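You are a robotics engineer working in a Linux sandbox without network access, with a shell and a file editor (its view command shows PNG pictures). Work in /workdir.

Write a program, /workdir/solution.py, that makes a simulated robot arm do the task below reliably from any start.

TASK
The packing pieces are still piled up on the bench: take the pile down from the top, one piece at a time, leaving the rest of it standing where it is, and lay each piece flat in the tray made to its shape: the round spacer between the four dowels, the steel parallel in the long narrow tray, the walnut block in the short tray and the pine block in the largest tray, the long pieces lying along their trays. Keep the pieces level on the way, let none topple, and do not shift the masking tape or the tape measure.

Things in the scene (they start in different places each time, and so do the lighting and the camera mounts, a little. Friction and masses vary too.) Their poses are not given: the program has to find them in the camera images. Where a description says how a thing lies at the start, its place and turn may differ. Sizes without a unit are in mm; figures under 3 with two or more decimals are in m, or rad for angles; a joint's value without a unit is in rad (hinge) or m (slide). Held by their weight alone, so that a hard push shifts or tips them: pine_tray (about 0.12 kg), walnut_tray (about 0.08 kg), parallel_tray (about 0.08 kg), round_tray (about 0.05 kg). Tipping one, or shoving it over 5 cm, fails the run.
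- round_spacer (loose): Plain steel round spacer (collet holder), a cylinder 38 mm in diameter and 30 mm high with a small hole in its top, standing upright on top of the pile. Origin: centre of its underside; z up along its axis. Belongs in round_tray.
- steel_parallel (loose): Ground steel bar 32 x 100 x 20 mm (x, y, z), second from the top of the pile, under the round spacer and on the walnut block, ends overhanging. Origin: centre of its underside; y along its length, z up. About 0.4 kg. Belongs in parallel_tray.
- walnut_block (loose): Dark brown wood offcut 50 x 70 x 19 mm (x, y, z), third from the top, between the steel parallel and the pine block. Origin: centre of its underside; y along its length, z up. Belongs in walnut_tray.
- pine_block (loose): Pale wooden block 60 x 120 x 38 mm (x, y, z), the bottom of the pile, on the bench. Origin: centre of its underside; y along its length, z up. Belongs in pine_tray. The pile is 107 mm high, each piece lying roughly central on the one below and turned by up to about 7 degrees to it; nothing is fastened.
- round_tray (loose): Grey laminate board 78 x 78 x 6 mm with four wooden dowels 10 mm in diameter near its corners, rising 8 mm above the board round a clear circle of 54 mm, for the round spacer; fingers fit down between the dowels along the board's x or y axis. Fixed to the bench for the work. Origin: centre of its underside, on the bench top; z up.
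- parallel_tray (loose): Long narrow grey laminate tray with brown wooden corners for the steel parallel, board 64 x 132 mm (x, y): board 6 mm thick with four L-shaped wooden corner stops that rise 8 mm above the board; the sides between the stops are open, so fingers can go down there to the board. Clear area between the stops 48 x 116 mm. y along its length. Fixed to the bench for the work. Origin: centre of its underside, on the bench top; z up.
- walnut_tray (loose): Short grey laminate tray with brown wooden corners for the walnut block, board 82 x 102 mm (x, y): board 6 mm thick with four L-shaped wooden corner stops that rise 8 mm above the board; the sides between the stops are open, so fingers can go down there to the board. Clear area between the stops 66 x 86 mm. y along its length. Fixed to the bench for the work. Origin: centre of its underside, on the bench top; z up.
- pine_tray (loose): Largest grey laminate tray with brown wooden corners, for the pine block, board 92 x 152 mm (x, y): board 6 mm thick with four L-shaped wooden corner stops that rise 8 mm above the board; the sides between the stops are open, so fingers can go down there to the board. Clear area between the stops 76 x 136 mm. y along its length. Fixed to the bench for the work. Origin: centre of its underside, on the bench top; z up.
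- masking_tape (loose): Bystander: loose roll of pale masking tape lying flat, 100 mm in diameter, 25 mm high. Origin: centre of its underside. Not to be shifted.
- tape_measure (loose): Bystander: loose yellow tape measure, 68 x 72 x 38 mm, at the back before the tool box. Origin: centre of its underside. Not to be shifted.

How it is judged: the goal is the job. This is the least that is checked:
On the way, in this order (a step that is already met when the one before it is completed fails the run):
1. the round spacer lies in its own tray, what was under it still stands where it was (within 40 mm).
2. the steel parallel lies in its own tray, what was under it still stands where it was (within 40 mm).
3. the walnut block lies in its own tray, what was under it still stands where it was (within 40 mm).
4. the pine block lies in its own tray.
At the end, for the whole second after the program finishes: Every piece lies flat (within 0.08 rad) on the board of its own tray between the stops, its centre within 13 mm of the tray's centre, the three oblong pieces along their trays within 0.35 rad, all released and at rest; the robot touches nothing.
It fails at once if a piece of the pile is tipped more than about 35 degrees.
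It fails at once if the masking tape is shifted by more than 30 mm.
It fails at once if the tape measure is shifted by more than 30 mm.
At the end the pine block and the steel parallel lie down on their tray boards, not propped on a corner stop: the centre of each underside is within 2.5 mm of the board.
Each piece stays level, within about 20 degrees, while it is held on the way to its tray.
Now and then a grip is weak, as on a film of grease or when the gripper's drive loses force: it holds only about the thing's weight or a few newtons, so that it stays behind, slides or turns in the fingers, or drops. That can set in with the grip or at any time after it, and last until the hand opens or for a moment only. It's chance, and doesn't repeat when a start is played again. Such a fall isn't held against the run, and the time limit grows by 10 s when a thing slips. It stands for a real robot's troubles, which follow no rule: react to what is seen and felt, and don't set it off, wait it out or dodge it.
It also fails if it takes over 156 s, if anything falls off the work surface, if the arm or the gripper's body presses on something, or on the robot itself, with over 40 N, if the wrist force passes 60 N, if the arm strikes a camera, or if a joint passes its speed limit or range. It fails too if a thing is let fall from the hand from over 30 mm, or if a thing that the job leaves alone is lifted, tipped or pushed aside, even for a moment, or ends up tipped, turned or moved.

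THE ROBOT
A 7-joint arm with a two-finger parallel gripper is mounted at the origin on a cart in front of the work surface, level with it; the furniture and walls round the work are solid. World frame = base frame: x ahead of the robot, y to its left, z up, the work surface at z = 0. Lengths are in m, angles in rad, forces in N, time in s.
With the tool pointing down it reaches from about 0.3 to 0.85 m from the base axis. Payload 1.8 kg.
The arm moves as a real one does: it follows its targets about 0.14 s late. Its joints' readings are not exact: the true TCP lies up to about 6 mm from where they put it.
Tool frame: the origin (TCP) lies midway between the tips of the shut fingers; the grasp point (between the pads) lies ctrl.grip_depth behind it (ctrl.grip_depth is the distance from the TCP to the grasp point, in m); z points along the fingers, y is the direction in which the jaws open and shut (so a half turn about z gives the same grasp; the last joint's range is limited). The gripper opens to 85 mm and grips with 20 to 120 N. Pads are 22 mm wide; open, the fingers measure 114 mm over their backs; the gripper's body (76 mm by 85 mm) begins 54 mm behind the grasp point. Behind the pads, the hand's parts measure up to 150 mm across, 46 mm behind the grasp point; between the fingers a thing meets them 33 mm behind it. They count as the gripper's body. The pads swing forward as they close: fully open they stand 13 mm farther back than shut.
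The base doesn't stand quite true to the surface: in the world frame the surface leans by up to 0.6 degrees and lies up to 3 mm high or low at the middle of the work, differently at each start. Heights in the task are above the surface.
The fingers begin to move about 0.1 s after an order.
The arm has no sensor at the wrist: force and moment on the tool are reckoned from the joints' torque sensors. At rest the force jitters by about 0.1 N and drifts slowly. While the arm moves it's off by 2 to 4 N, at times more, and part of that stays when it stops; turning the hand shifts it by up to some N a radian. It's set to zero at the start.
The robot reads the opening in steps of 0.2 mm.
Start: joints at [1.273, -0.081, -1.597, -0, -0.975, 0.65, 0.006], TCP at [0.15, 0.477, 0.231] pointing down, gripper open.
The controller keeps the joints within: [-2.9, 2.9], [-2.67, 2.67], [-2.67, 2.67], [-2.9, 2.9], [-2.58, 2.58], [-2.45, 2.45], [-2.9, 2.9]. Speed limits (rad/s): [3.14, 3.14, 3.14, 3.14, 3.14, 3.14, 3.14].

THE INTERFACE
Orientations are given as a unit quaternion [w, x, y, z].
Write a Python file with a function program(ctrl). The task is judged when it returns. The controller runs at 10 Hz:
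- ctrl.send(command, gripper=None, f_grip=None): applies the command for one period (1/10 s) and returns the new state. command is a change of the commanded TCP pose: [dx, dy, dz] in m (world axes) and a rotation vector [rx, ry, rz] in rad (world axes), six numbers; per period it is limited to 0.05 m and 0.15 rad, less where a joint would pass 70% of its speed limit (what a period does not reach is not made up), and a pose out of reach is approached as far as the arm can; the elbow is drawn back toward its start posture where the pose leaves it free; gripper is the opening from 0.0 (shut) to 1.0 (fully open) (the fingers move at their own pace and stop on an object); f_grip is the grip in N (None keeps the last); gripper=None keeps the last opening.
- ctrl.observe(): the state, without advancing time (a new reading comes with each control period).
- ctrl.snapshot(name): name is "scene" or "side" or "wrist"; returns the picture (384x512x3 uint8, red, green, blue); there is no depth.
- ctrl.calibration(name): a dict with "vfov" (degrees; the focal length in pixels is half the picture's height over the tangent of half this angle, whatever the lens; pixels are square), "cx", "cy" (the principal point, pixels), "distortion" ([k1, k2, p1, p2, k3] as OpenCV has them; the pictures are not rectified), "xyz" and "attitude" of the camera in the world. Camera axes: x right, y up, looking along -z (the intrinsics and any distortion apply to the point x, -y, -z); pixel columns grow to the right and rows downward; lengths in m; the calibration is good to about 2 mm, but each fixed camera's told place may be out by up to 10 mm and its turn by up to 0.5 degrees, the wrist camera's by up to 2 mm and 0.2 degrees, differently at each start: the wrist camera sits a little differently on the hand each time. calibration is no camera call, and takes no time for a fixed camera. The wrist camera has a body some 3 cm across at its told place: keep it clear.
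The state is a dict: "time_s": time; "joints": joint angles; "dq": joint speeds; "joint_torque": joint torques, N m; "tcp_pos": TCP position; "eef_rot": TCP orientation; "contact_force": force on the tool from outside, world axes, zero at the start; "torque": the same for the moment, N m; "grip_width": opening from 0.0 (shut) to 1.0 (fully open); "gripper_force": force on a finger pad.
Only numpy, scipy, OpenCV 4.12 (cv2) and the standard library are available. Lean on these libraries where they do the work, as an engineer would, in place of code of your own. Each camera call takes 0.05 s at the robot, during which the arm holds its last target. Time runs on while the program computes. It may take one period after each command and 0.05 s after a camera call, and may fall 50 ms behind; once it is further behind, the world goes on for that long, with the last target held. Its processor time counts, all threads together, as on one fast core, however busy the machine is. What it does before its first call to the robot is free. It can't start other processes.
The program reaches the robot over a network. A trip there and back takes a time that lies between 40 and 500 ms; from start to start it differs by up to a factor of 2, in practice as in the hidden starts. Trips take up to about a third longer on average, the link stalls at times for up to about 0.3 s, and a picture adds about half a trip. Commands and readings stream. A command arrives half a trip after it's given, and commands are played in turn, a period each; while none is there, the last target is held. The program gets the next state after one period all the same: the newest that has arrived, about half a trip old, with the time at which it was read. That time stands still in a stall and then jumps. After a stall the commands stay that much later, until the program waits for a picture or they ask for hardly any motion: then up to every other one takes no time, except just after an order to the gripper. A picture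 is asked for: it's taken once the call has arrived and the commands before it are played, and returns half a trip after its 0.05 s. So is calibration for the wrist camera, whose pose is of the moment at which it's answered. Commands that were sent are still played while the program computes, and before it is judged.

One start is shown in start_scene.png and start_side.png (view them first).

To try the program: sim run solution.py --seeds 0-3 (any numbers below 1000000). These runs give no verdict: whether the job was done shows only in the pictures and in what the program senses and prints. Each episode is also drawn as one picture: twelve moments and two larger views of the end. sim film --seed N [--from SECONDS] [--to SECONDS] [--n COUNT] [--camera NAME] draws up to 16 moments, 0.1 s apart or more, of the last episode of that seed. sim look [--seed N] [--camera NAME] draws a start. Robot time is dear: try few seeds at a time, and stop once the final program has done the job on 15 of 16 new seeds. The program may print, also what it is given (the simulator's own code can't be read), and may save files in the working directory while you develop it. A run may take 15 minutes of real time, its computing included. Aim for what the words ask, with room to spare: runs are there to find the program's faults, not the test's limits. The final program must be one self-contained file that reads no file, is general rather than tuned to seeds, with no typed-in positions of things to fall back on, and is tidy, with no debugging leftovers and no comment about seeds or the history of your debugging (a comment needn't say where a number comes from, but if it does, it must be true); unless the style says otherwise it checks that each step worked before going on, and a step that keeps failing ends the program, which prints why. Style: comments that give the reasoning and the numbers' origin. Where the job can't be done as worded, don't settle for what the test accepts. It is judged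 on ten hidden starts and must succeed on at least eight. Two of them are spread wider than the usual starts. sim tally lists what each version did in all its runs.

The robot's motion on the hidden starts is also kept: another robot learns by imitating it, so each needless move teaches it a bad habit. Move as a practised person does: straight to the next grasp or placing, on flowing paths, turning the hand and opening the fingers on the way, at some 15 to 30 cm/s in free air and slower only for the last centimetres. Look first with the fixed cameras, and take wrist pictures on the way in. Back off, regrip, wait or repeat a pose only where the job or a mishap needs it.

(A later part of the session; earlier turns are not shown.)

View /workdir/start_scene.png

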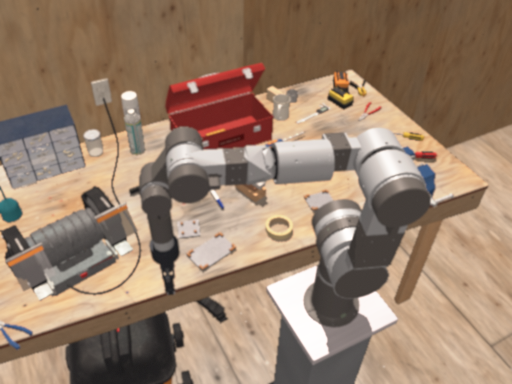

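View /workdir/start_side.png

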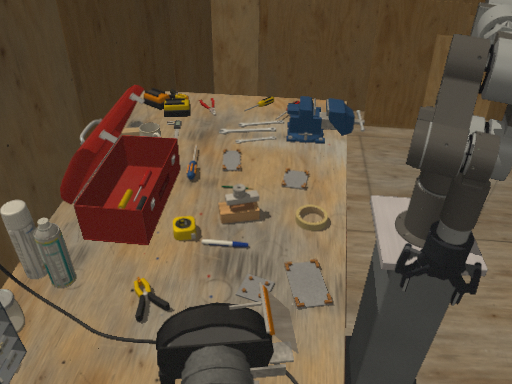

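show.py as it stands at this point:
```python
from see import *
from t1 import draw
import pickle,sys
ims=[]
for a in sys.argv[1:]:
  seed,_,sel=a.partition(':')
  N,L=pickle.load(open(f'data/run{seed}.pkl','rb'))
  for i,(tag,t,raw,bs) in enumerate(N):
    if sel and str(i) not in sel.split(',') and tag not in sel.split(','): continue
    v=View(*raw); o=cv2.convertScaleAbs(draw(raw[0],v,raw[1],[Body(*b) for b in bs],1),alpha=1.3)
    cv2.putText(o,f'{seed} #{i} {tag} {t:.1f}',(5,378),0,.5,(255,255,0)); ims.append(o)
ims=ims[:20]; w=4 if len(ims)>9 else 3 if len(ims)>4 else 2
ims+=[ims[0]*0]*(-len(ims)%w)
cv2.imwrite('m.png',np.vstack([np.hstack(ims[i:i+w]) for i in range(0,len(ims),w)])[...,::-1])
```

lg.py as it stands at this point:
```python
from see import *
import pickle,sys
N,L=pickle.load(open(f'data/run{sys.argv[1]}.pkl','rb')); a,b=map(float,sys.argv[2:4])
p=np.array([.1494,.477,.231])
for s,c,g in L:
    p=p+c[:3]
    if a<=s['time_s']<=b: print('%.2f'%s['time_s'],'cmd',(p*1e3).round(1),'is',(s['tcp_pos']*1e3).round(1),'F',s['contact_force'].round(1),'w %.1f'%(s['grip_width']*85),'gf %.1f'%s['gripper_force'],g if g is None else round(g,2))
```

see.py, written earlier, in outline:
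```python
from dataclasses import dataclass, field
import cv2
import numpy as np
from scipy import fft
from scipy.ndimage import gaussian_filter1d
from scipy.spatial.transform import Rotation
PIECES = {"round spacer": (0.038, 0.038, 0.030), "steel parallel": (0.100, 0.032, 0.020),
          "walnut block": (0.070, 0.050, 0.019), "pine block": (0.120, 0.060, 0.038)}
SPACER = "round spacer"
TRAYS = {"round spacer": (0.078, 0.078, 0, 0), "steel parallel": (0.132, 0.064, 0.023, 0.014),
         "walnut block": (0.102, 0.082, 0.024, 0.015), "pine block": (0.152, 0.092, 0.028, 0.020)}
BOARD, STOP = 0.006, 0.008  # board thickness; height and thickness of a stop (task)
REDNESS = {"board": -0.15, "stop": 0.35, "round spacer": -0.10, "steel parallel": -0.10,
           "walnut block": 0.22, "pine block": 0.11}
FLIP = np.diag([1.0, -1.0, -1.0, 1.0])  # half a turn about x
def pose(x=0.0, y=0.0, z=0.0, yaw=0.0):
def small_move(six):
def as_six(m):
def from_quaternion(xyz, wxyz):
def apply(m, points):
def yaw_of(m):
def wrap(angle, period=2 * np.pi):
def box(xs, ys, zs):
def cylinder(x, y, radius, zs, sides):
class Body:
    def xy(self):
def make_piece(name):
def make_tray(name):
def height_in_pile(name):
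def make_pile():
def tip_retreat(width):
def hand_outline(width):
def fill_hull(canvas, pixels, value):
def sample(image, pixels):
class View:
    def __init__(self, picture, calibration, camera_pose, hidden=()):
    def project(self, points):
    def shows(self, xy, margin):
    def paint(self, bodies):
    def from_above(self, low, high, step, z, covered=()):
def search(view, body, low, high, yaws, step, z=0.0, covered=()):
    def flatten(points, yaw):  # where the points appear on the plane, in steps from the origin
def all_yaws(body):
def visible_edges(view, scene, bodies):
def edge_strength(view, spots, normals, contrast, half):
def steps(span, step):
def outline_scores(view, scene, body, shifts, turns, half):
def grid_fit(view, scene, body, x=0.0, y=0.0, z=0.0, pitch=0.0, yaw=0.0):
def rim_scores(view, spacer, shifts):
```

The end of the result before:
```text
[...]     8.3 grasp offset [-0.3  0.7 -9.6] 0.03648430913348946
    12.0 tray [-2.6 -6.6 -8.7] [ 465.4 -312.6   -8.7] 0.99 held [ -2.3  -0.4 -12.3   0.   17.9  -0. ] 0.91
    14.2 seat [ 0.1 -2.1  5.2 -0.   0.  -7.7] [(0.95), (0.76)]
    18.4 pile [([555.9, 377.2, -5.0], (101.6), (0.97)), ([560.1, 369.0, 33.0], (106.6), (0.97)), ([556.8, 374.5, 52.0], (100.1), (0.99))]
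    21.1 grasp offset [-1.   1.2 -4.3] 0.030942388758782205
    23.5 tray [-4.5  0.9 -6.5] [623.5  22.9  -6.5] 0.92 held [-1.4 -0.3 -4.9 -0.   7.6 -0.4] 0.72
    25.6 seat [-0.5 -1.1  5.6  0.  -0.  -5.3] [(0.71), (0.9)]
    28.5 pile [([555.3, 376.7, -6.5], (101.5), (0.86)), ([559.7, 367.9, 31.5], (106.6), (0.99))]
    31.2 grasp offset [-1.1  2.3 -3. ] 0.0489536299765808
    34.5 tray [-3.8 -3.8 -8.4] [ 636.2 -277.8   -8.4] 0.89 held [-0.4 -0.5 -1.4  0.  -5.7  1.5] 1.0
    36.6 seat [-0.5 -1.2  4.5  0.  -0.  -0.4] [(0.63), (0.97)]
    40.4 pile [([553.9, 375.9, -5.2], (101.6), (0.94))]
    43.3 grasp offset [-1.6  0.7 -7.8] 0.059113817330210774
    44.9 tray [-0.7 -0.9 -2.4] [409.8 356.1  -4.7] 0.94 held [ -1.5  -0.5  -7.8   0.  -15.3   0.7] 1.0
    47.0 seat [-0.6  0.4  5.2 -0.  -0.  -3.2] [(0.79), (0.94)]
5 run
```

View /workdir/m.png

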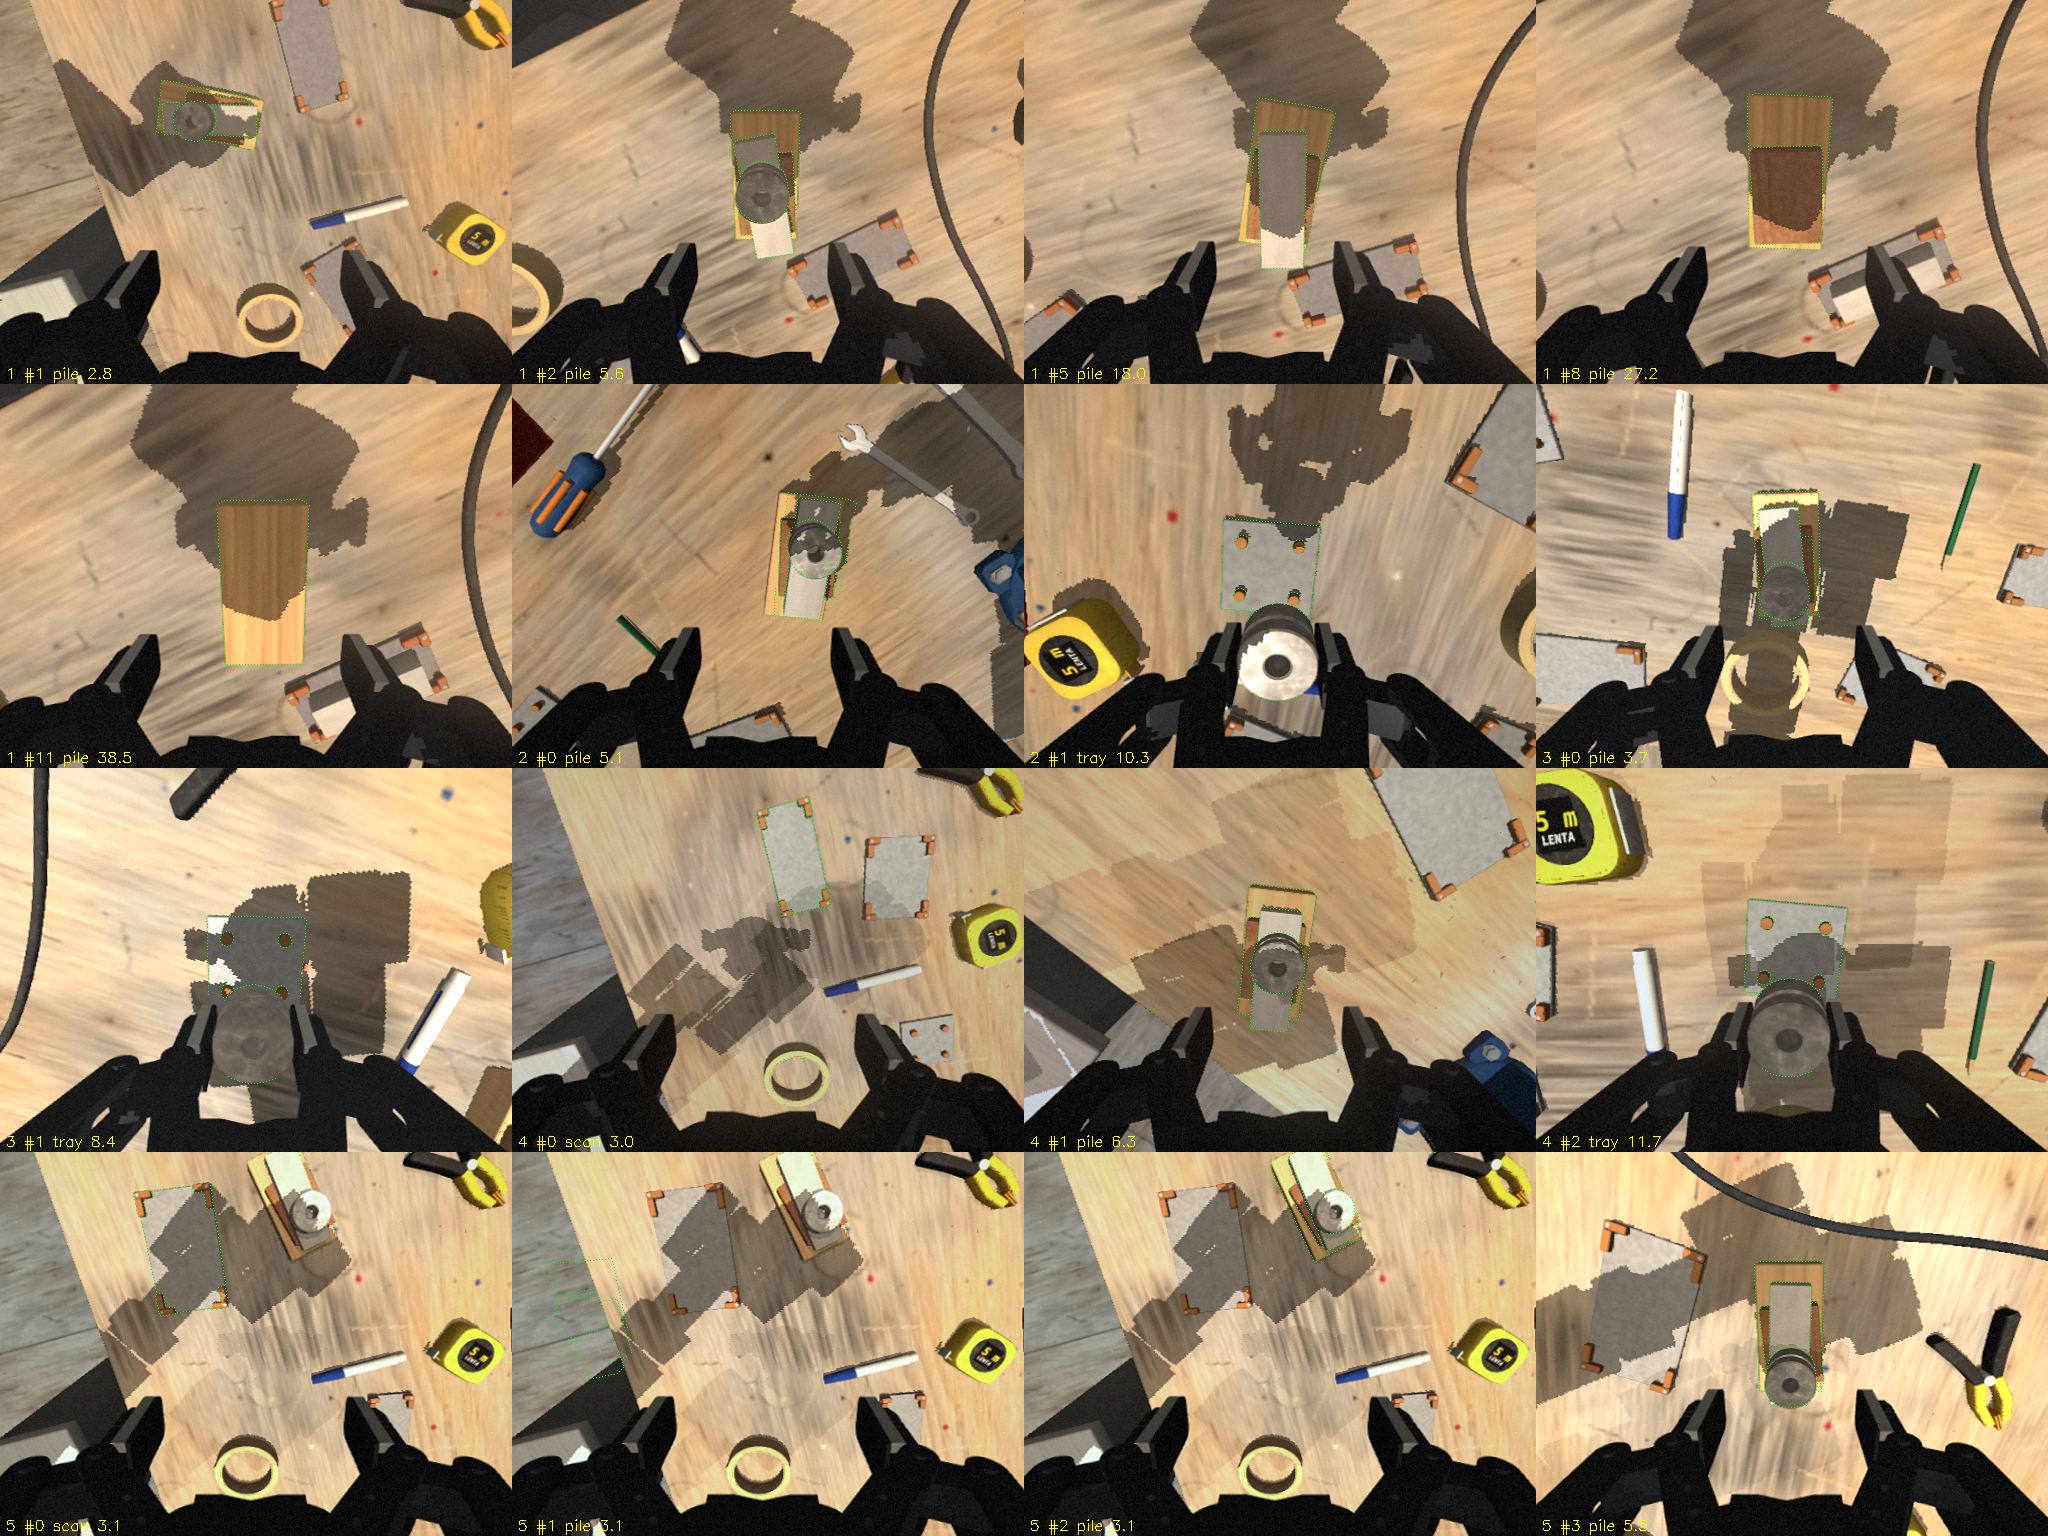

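```bash
cd /workdir; python3 show.py 1:3,4,6,7,9,10 4:5 3:8 2:5; python3 lg.py 4 18.5 23; python3 - <<'E'
import pickle,numpy as np
for s in (1,2,3,5):
    N,L=pickle.load(open(f'/workdir/data/run{s}.pkl','rb'))
    print(s,[(round(a['time_s'],1),a['contact_force'].round(0).tolist(),round(a['grip_width']*85),round(a['gripper_force'])) for a,c,g in L if a['contact_force'][2]>6 or 1<a['gripper_force']<33])
E
python3 lg.py 2 22 26.5
```

View /workdir/m.png

```text
18.58 cmd [ 365.8 -232.8   56.9] is [ 366.  -232.4   75. ] F [0.6 1.8 0. ] w 58.0 gf 0.0 None
18.69 cmd [ 365.8 -232.8   55.2] is [ 365.9 -232.3   68.1] F [-0.6  2.3  0.2] w 58.0 gf 0.0 None
18.78 cmd [ 365.8 -232.8   54.4] is [ 366.1 -232.5   64.1] F [0.3 3.1 0.9] w 58.0 gf 0.0 None
18.89 cmd [ 365.8 -232.8   54.2] is [ 366.2 -232.6   60.4] F [1.  1.3 1.6] w 58.0 gf 0.0 None
18.98 cmd [ 365.8 -232.8   54.2] is [ 366.2 -232.6   58.1] F [0.9 1.9 1.2] w 58.0 gf 0.0 0.0
19.07 cmd [ 365.8 -232.8   54.2] is [ 366.2 -232.6   56.5] F [0.9 1.9 0.9] w 58.0 gf 0.0 None
19.18 cmd [ 365.8 -232.8   54.2] is [ 366.2 -232.5   55.1] F [1.  2.6 0.2] w 58.0 gf 0.0 None
19.28 cmd [ 365.8 -232.8   54.2] is [ 366.2 -232.6   54.7] F [1.  2.4 0.1] w 58.0 gf 0.0 None
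19.36 cmd [ 365.8 -232.8   54.2] is [ 366.2 -232.5   54.7] F [-0.4  3.4 14.1] w 48.7 gf 17.6 None
19.48 cmd [ 365.8 -232.8   54.2] is [ 366.5 -232.9   55.2] F [0.3 2.6 7. ] w 46.6 gf 40.0 None
19.59 cmd [ 365.8 -232.8   54.2] is [ 366.5 -232.9   55.2] F [0.1 3.1 6.9] w 46.6 gf 40.0 None
19.69 cmd [ 365.8 -232.8   54.2] is [ 366.6 -232.9   55.2] F [-0.2  3.1  7.3] w 46.6 gf 40.1 None
19.77 cmd [ 365.8 -232.8   54.2] is [ 366.6 -232.9   55.2] F [-0.4  3.5  7.4] w 46.6 gf 40.1 None
19.88 cmd [ 365.8 -232.8   54.2] is [ 366.6 -232.9   55.2] F [-0.5  3.4  7.6] w 46.6 gf 40.2 None
19.99 cmd [ 365.8 -232.8   54.2] is [ 366.6 -232.9   55.2] F [-0.6  3.6  7.6] w 46.6 gf 40.2 None
20.08 cmd [ 365.8 -232.8   54.2] is [ 366.6 -232.9   55.2] F [-0.6  3.6  7.5] w 46.6 gf 40.2 None
20.16 cmd [ 365.8 -232.8   54.2] is [ 366.6 -232.9   55.2] F [-0.7  3.7  7.7] w 46.6 gf 40.2 None
20.28 cmd [ 365.8 -232.8   54.2] is [ 366.6 -232.9   55.2] F [-0.7  3.7  7.8] w 46.6 gf 40.3 None
20.38 cmd [ 365.8 -232.8   54.2] is [ 366.6 -232.9   55.2] F [-0.8  3.9  7.7] w 46.6 gf 40.3 None
20.49 cmd [ 365.8 -232.8   54.2] is [ 366.6 -232.9   55.2] F [-0.9  4.   7.8] w 46.6 gf 40.3 None
20.59 cmd [ 365.8 -232.8   54.2] is [ 366.6 -232.9   55.2] F [-0.9  3.9  7.9] w 46.6 gf 40.3 None
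20.68 cmd [ 365.8 -232.8   54.2] is [ 366.6 -232.9   55.2] F [-1.1  4.   8. ] w 46.6 gf 40.4 None
20.78 cmd [ 365.8 -232.8   54.2] is [ 366.6 -232.9   55.2] F [-1.1  4.   7.9] w 46.6 gf 40.4 None
20.89 cmd [ 365.8 -232.8   54.2] is [ 366.6 -232.9   55.2] F [-1.2  4.1  8. ] w 46.6 gf 40.4 None
20.96 cmd [ 365.8 -232.8   54.2] is [ 366.6 -232.9   55.2] F [-1.3  4.4  4.7] w 46.4 gf 41.2 None
21.09 cmd [ 365.8 -232.8   54.2] is [ 366.8 -233.    54. ] F [-0.4  3.1  1.2] w 49.6 gf 3.0 None
21.17 cmd [ 365.8 -232.8   54.2] is [ 366.8 -233.    54.1] F [-1.1  3.1  1.5] w 49.6 gf 2.9 None
21.26 cmd [ 365.8 -232.8   54.2] is [ 366.8 -233.    54.1] F [-0.7  2.9  1.2] w 49.6 gf 2.3 None
21.39 cmd [ 365.8 -232.8   54.2] is [ 366.8 -233.    54.2] F [-0.4  2.5  1.2] w 49.6 gf 2.3 None
21.48 cmd [ 365.8 -232.8   54.2] is [ 366.7 -232.9   54.2] F [0.5 2.5 1.1] w 49.6 gf 2.2 None
21.57 cmd [ 365.8 -232.8   54.2] is [ 366.5 -232.8   54.5] F [-1.   3.8  4.2] w 47.6 gf 41.9 None
1 [(8.8, [3.0, 7.0, 1.0], 37, 14), (8.9, [0.0, 5.0, -1.0], 37, 13), (29.8, [0.0, 1.0, 6.0], 51, 6), (29.9, [-0.0, 3.0, 13.0], 49, 49), (29.9, [-1.0, 3.0, 15.0], 49, 50), (30.1, [-1.0, 3.0, 13.0], 50, 8), (30.1, [-0.0, 4.0, 10.0], 51, 6), (30.2, [-1.0, 4.0, 10.0], 51, 5), (30.4, [-1.0, 4.0, 10.0], 51, 5), (30.4, [1.0, 6.0, 5.0], 51, 3), (30.5, [2.0, 7.0, -1.0], 50, 3), (41.4, [2.0, 5.0, 6.0], 59, 46), (41.4, [2.0, 5.0, 7.0], 59, 46), (41.5, [2.0, 5.0, 7.0], 59, 46)]
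2 [(12.2, [-4.0, -0.0, 11.0], 36, 42), (12.3, [-5.0, -0.0, 16.0], 36, 42), (12.4, [-6.0, -0.0, 19.0], 36, 42), (17.5, [-3.0, 0.0, 5.0], 32, 4), (25.6, [-4.0, -3.0, 12.0], 31, 43), (48.9, [-4.0, 2.0, 14.0], 59, 48), (49.0, [-4.0, 3.0, 14.0], 59, 48)]
3 [(25.7, [-1.0, -2.0, 16.0], 49, 51), (25.8, [-1.0, -2.0, 15.0], 49, 51), (25.9, [-1.0, -2.0, 15.0], 49, 51), (26.0, [-1.0, -2.0, 15.0], 49, 51), (26.1, [-1.0, -2.0, 14.0], 49, 50), (29.7, [-0.0, -1.0, 10.0], 49, 45), (29.8, [-2.0, 0.0, 14.0], 49, 47), (35.0, [0.0, -3.0, 7.0], 59, 48)]
5 [(31.5, [-0.0, -2.0, 6.0], 49, 47), (31.6, [-1.0, -2.0, 7.0], 49, 47), (31.7, [-1.0, -2.0, 6.0], 49, 47), (47.0, [-1.0, -2.0, 7.0], 59, 46)]
22.07 cmd [360.6 211.1  69.3] is [360.4 211.3  74.4] F [-0.8 -1.2 -4.6] w 30.9 gf 40.8 None
22.18 cmd [361.  211.2  67.5] is [360.8 211.5  73.6] F [-2.9  1.6 -3.2] w 30.9 gf 40.8 None
22.27 cmd [361.3 211.3  65.7] is [361.1 211.7  72.7] F [-1.9 -0.1 -2.5] w 30.9 gf 40.8 None
22.38 cmd [361.7 211.4  63.8] is [361.5 211.9  71.5] F [-1.3 -2.  -3.5] w 30.9 gf 40.8 None
22.47 cmd [362.1 211.5  62. ] is [362.  212.2  70.3] F [-3.7 -2.2 -4.4] w 30.9 gf 40.9 None
22.57 cmd [362.4 211.6  60.2] is [363.1 212.9  68.9] F [-2.2 -2.7 -4.1] w 30.9 gf 40.9 None
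22.66 cmd [362.8 211.8  58.3] is [363.8 213.3  67.8] F [-3.  -0.5 -3.7] w 30.9 gf 40.8 None
22.77 cmd [363.1 211.9  56.5] is [364.7 213.8  66.3] F [-3.4 -1.5 -3.2] w 30.9 gf 40.8 None
22.88 cmd [363.5 212.   54.7] is [364.7 213.8  64.1] F [-1.5 -0.8 -3.8] w 30.9 gf 40.8 None
22.98 cmd [363.9 212.1  52.8] is [365.1 214.1  62.1] F [-2.4 -1.1 -4. ] w 30.9 gf 40.8 None
23.07 cmd [364.2 212.2  51. ] is [365.5 214.3  60.5] F [-2.5 -1.9 -3.2] w 30.9 gf 40.8 None
23.17 cmd [364.6 212.3  49.2] is [365.8 214.5  58.8] F [-2.6 -1.2 -4.2] w 30.9 gf 40.8 None
23.28 cmd [365.  212.4  47.3] is [366.2 214.7  56.6] F [-2.5 -0.7 -3.1] w 30.9 gf 40.8 None
23.38 cmd [365.3 212.6  45.5] is [366.5 214.9  54.8] F [-1.6 -1.3 -3.1] w 30.9 gf 40.8 None
23.48 cmd [365.7 212.7  43.7] is [366.8 215.1  52.9] F [-1.5 -3.  -3. ] w 30.9 gf 40.8 None
23.58 cmd [366.  212.8  41.8] is [367.2 215.3  51.1] F [-1.9 -1.6 -3.6] w 30.9 gf 40.8 None
23.68 cmd [366.4 212.9  40. ] is [367.5 215.5  49.3] F [-1.3 -2.1 -3.2] w 30.9 gf 40.8 None
23.77 cmd [366.8 213.   38.2] is [367.8 215.7  47.9] F [-2.7 -2.1 -2.4] w 30.9 gf 40.8 None
23.88 cmd [367.1 213.1  36.3] is [368.1 215.9  45.9] F [-0.7 -2.  -1.8] w 30.9 gf 40.8 None
23.98 cmd [367.5 213.2  34.5] is [368.5 216.1  43.9] F [-1.  -0.8 -4. ] w 30.9 gf 40.8 None
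24.07 cmd [367.9 213.3  32.7] is [368.8 216.3  42.2] F [ 0.1 -1.6 -2.1] w 30.9 gf 40.8 None
24.18 cmd [368.2 213.5  30.8] is [369.2 216.5  40.2] F [ 0.4 -0.7 -3.7] w 30.9 gf 40.8 None
24.24 cmd [368.5 213.5  28.6] is [369.4 216.6  39.1] F [-0.4 -0.5 -3.3] w 30.9 gf 40.8 None
24.38 cmd [368.7 213.6  26.2] is [370.  216.6  36.7] F [ 0.1 -2.2 -3.7] w 30.9 gf 40.8 None
24.48 cmd [368.8 213.7  23.6] is [370.3 216.5  35. ] F [ 0.2 -1.3 -4. ] w 30.9 gf 40.8 None
24.57 cmd [369.  213.7  20.6] is [370.8 216.7  33.2] F [ 0.1 -1.5 -2.8] w 30.9 gf 40.8 None
24.68 cmd [369.  213.7  16.8] is [371.1 216.7  30.9] F [ 0.7 -2.2 -3.8] w 30.9 gf 40.8 None
24.77 cmd [369.  213.7  12. ] is [371.3 216.7  28.3] F [-1.1 -0.7 -3.5] w 30.9 gf 40.8 None
24.88 cmd [369.  213.7   8.3] is [371.6 216.8  25.2] F [ 0.4 -1.3 -2.3] w 30.9 gf 40.8 None
24.98 cmd [369.  213.7   5.6] is [371.9 216.8  21.7] F [ 0.3 -1.2 -3.1] w 30.9 gf 40.8 None
25.06 cmd [369.  213.7   3.5] is [371.7 216.   17.1] F [ 0.3 -0.  -5.2] w 30.9 gf 40.8 None
25.06 cmd [369.  213.7   2.1] is [371.7 216.   17.1] F [ 0.3 -0.  -5.2] w 30.9 gf 40.8 None
25.27 cmd [369.  213.7   1.7] is [369.6 213.8   7.2] F [-0.2 -0.4 -5.8] w 30.9 gf 40.8 None
25.38 cmd [369.  213.7   1.6] is [369.7 213.8   4.9] F [-0.4 -1.1 -3.3] w 30.9 gf 41.0 None
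25.48 cmd [369.  213.7   1.6] is [370.4 214.2   4.6] F [-3.3 -1.9  5.9] w 30.9 gf 42.1 0.56
25.58 cmd [369.  213.7   1.6] is [370.5 214.3   4.6] F [-3.7 -2.7 12.1] w 30.9 gf 42.9 None
25.99 cmd [369.  213.7   4. ] is [370.  214.1   2.1] F [ 1.  -0.8  0.8] w 48.0 gf 0.0 None
26.10 cmd [369.  213.7   7.5] is [369.9 214.1   2. ] F [ 1.3 -0.9  0.6] w 48.0 gf 0.0 None
26.20 cmd [369.  213.7  13.2] is [369.9 214.1   2.1] F [ 1.1 -1.1  0.8] w 48.0 gf 0.0 None
26.30 cmd [369.  213.7  22.7] is [369.3 213.7   2.4] F [ 0.7 -1.  -1.2] w 48.0 gf 0.0 None
26.37 cmd [369.  213.7  38.3] is [367.5 212.7   4.2] F [-0.5 -1.  -1. ] w 48.0 gf 0.0 None
26.37 cmd [370.4 210.2  60.3] is [367.5 212.7   4.2] F [-0.5 -1.  -1. ] w 48.0 gf 0.0 0.89
```

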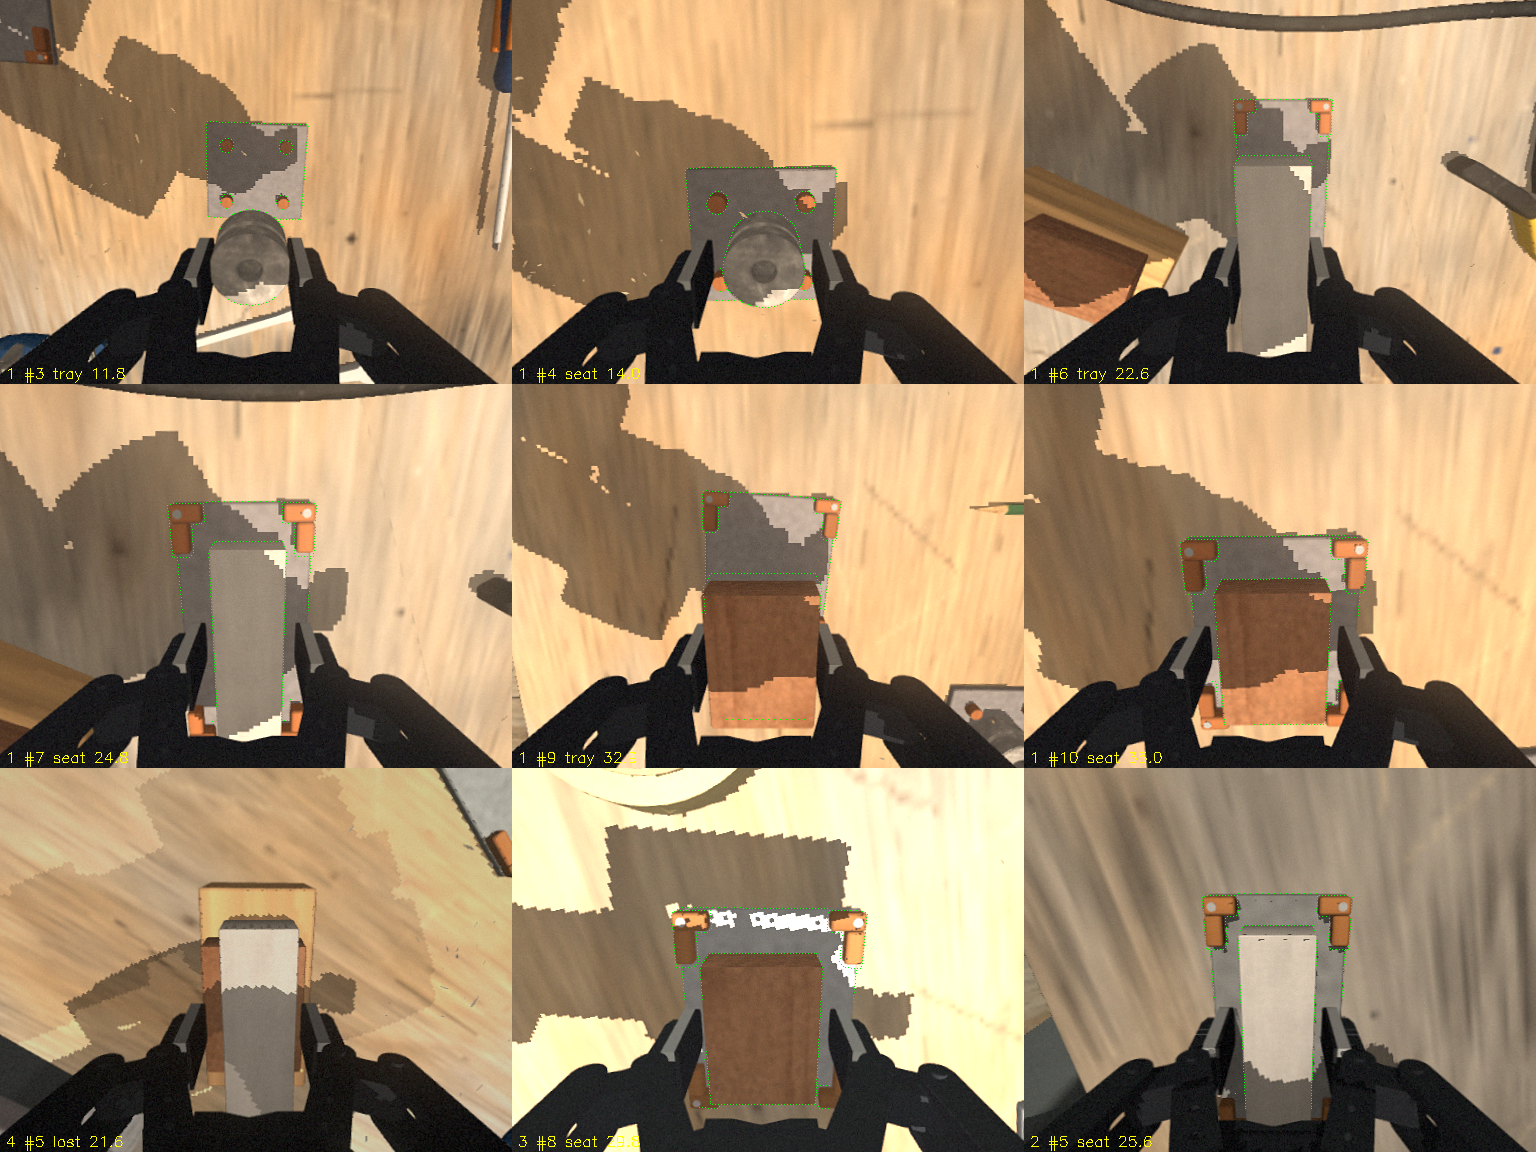

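```bash
cd /workdir; python3 - <<'E'
from see import *
import pickle
for s in range(6):
    N,L=pickle.load(open(f'data/run{s}.pkl','rb'))
    P=np.array([.1494,.477,.231])+np.cumsum([c[:3] for _,c,_ in L],0); T=np.array([a['time_s'] for a,_,_ in L])
    R=[];r=pose(yaw=1.267)
    for _,c,_ in L: r=small_move([0,0,0,*c[3:]])@r; R.append(r)
    for tag,t,raw,bs in N:
        if tag in('seat','lost'): continue
        i=np.where(T==t)[0][-1]
        hb=raw[3][0]; hand=(hb.mean(0)); # body box centre is 95 mm above the TCP
        up=hb[1]-hb[0]; up/=np.linalg.norm(up); h=hand-.095*up
        n=L[i+1][0]; hh=from_quaternion(n['tcp_pos'],n['eef_rot'])@FLIP
        print(s,tag,round(t,1),'look-cmd',((h-P[i])*1e3).round(1),'next',((n['tcp_pos']-P[i])*1e3).round(1),round(n['time_s']-t,2),'rot',(as_six(np.linalg.inv(R[i])@hh)[3:]*1e3).round(1))
E
```

```text
0 pile 4.8 look-cmd [-0.4  0.8  0.3] next [-0.1  0.4  0.3] 0.61 rot [0.3 0.4 0.4]
0 tray 10.4 look-cmd [ 0.2 -0.5  0.4] next [ 0.3 -0.3  0.3] 0.62 rot [-0.3 -0.1 -0.3]
0 pile 17.2 look-cmd [-0.5  0.7  0.6] next [-0.1  0.6  0.5] 0.56 rot [0.1 0.8 0.6]
0 tray 22.7 look-cmd [-0.1 -0.2  0.4] next [-0.   0.1  0.3] 0.68 rot [ 0.9 -0.5 -0.8]
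0 pile 29.2 look-cmd [0.2 1.  0.5] next [0.2 0.8 0.5] 0.56 rot [0.1 0.3 1. ]
0 tray 33.7 look-cmd [-0.6 -0.3  0.4] next [-0.2  0.   0.3] 0.67 rot [ 0.2 -0.3 -0.4]
0 pile 39.5 look-cmd [1.1 0.2 2. ] next [ 0.8 -0.   1.8] 0.55 rot [-1.7 -0.9  0.5]
0 tray 44.4 look-cmd [-0.1 -0.2  0.5] next [ 0.  -0.2  0.4] 0.61 rot [ 0.3 -0.2 -0.8]
1 scan 2.8 look-cmd [-0.6  0.1  0.3] next [0.1 0.  0.3] 0.77 rot [-0.   0.3  0.2]
1 pile 2.8 look-cmd [-0.6  0.1  0.3] next [0.1 0.  0.3] 0.77 rot [-0.   0.3  0.2]
1 pile 5.6 look-cmd [0.3 0.4 0.7] next [0.2 0.2 0.4] 0.59 rot [-0.4 -0.2 -0.1]
1 tray 11.8 look-cmd [-0.1  0.8  0.7] next [-0.   0.4  0.5] 0.52 rot [0.6 0.3 0.7]
1 pile 18.0 look-cmd [ 0.2 -0.5  0.6] next [ 0.2 -0.4  0.5] 0.47 rot [-0.  -0.1 -0.9]
1 tray 22.6 look-cmd [-0.6  0.2  0.5] next [-0.2 -0.   0.3] 0.54 rot [0.3 0.5 0.2]
1 pile 27.2 look-cmd [1.5 0.3 2.7] next [1.  0.3 2.2] 0.61 rot [-2.2  2.1 -0.1]
1 tray 32.9 look-cmd [0.2 0.7 0.6] next [0.2 0.3 0.4] 0.58 rot [0.  0.2 0.7]
1 pile 38.5 look-cmd [ 0.2 -0.8  0.6] next [ 0.2 -0.6  0.5] 0.44 rot [ 0.4  0.4 -0.7]
1 tray 43.5 look-cmd [-0.2  0.9  0.6] next [-0.1  0.7  0.5] 0.48 rot [ 0.1 -0.2  0.9]
2 pile 5.1 look-cmd [-0.6  0.7  0.4] next [0.  0.4 0.3] 0.58 rot [0.1 0.4 0.3]
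2 tray 10.3 look-cmd [ 0.2 -0.6  1.9] next [-0.  -0.2  1. ] 0.41 rot [-0.1  1.  -1. ]
2 pile 15.2 look-cmd [-0.5  0.8  1. ] next [-0.1  0.6  0.8] 0.37 rot [-0.7  0.3  0.7]
2 tray 20.9 look-cmd [0.1 0.2 1.2] next [0.1 0.  0.6] 0.6 rot [-0.1  1.2 -1.3]
2 pile 29.7 look-cmd [-0.1  1.2  0.7] next [0.1 0.8 0.6] 0.43 rot [0.6 0.8 0.5]
2 tray 35.8 look-cmd [ 0.2 -0.8  0.5] next [ 0.2 -0.4  0.4] 0.52 rot [-0.1  0.4 -0.5]
2 pile 42.0 look-cmd [0.5 1.3 0.9] next [0.4 0.9 0.7] 0.39 rot [0.5 0.3 1. ]
2 tray 47.0 look-cmd [ 1.8 -1.6  3.2] next [ 1.6 -1.2  2.9] 0.42 rot [ 5.1 -0.  -0.7]
3 pile 3.7 look-cmd [-0.2  0.1  0.5] next [ 0.1 -0.2  0.3] 0.63 rot [-1.   0.3  0.3]
3 tray 8.4 look-cmd [-0.2 -0.4  0.7] next [ 0.  -0.4  0.4] 0.53 rot [ 0.2  0.6 -0.7]
3 pile 13.1 look-cmd [0.5 0.5 0.6] next [0.3 0.2 0.4] 0.41 rot [-0.8  0.1  0.9]
3 tray 18.2 look-cmd [-0.1  1.4  0.5] next [0.1 1.3 0.4] 0.48 rot [-0.1 -1.9  0. ]
3 pile 23.2 look-cmd [ 1.7 -0.8  3.8] next [ 1.3 -0.5  3.2] 0.42 rot [-1.8 -4.   0.2]
3 tray 27.8 look-cmd [2.2 1.7 1.8] next [1.1 0.5 1.1] 0.49 rot [-1.9 -0.5  0.4]
3 pile 32.4 look-cmd [-0.5 -1.4  0.9] next [-0.3 -0.7  0.6] 0.43 rot [-0.7  0.8 -0.6]
3 tray 37.6 look-cmd [ 0.7 -0.   1.4] next [0.5 0.  1.2] 0.52 rot [-1.2 -0.5 -0.4]
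4 scan 3.0 look-cmd [-0.5  0.1  0.3] next [-0.1  0.1  0.3] 0.74 rot [-0.   0.3  0.4]
4 pile 6.3 look-cmd [0.  1.1 0.4] next [0.1 0.6 0.3] 0.78 rot [ 0.5 -0.1  0.6]
4 tray 11.7 look-cmd [-0.5 -0.3  0.5] next [-0.3 -0.4  0.4] 0.53 rot [-0.2  0.9 -0.5]
4 pile 16.9 look-cmd [ 1.5 -0.7  3.5] next [ 1.2 -0.5  2.7] 0.62 rot [-4.5 -1.4  0.5]
5 scan 3.1 look-cmd [-0.4  0.2  0.5] next [0.1 0.1 0.3] 0.99 rot [0.  0.1 0.1]
5 pile 3.1 look-cmd [-0.4  0.2  0.5] next [0.1 0.1 0.3] 0.99 rot [0.  0.1 0.1]
5 pile 3.1 look-cmd [-0.4  0.2  0.5] next [0.1 0.1 0.3] 0.99 rot [0.  0.1 0.1]
5 pile 5.5 look-cmd [0.3 0.1 1. ] next [0.2 0.1 0.5] 0.63 rot [-0.3 -0.2 -0.1]
5 tray 12.0 look-cmd [-0.   0.6  0.5] next [0.1 0.4 0.5] 0.55 rot [-0.5  0.6  1.2]
5 pile 18.4 look-cmd [-0.  -0.7  0.7] next [ 0.  -0.4  0.5] 0.65 rot [ 0.5 -0.  -0.8]
5 tray 23.5 look-cmd [-0.   0.8  0.5] next [-0.   0.5  0.3] 0.57 rot [0.2 0.2 0.8]
5 pile 28.5 look-cmd [ 0.3 -0.6  0.4] next [ 0.2 -0.4  0.4] 0.55 rot [ 0.3  0.1 -0.7]
5 tray 34.5 look-cmd [0.1 1.  0.7] next [0.1 0.7 0.5] 0.58 rot [0.3 0.4 1.1]
5 pile 40.4 look-cmd [ 0.6 -1.1  0.8] next [ 0.5 -0.8  0.6] 0.69 rot [-0.1  0.5 -0.8]
5 tray 44.9 look-cmd [1.2 0.7 1.6] next [0.8 0.4 1.1] 0.59 rot [-0.8 -1.2 -0.3]
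```

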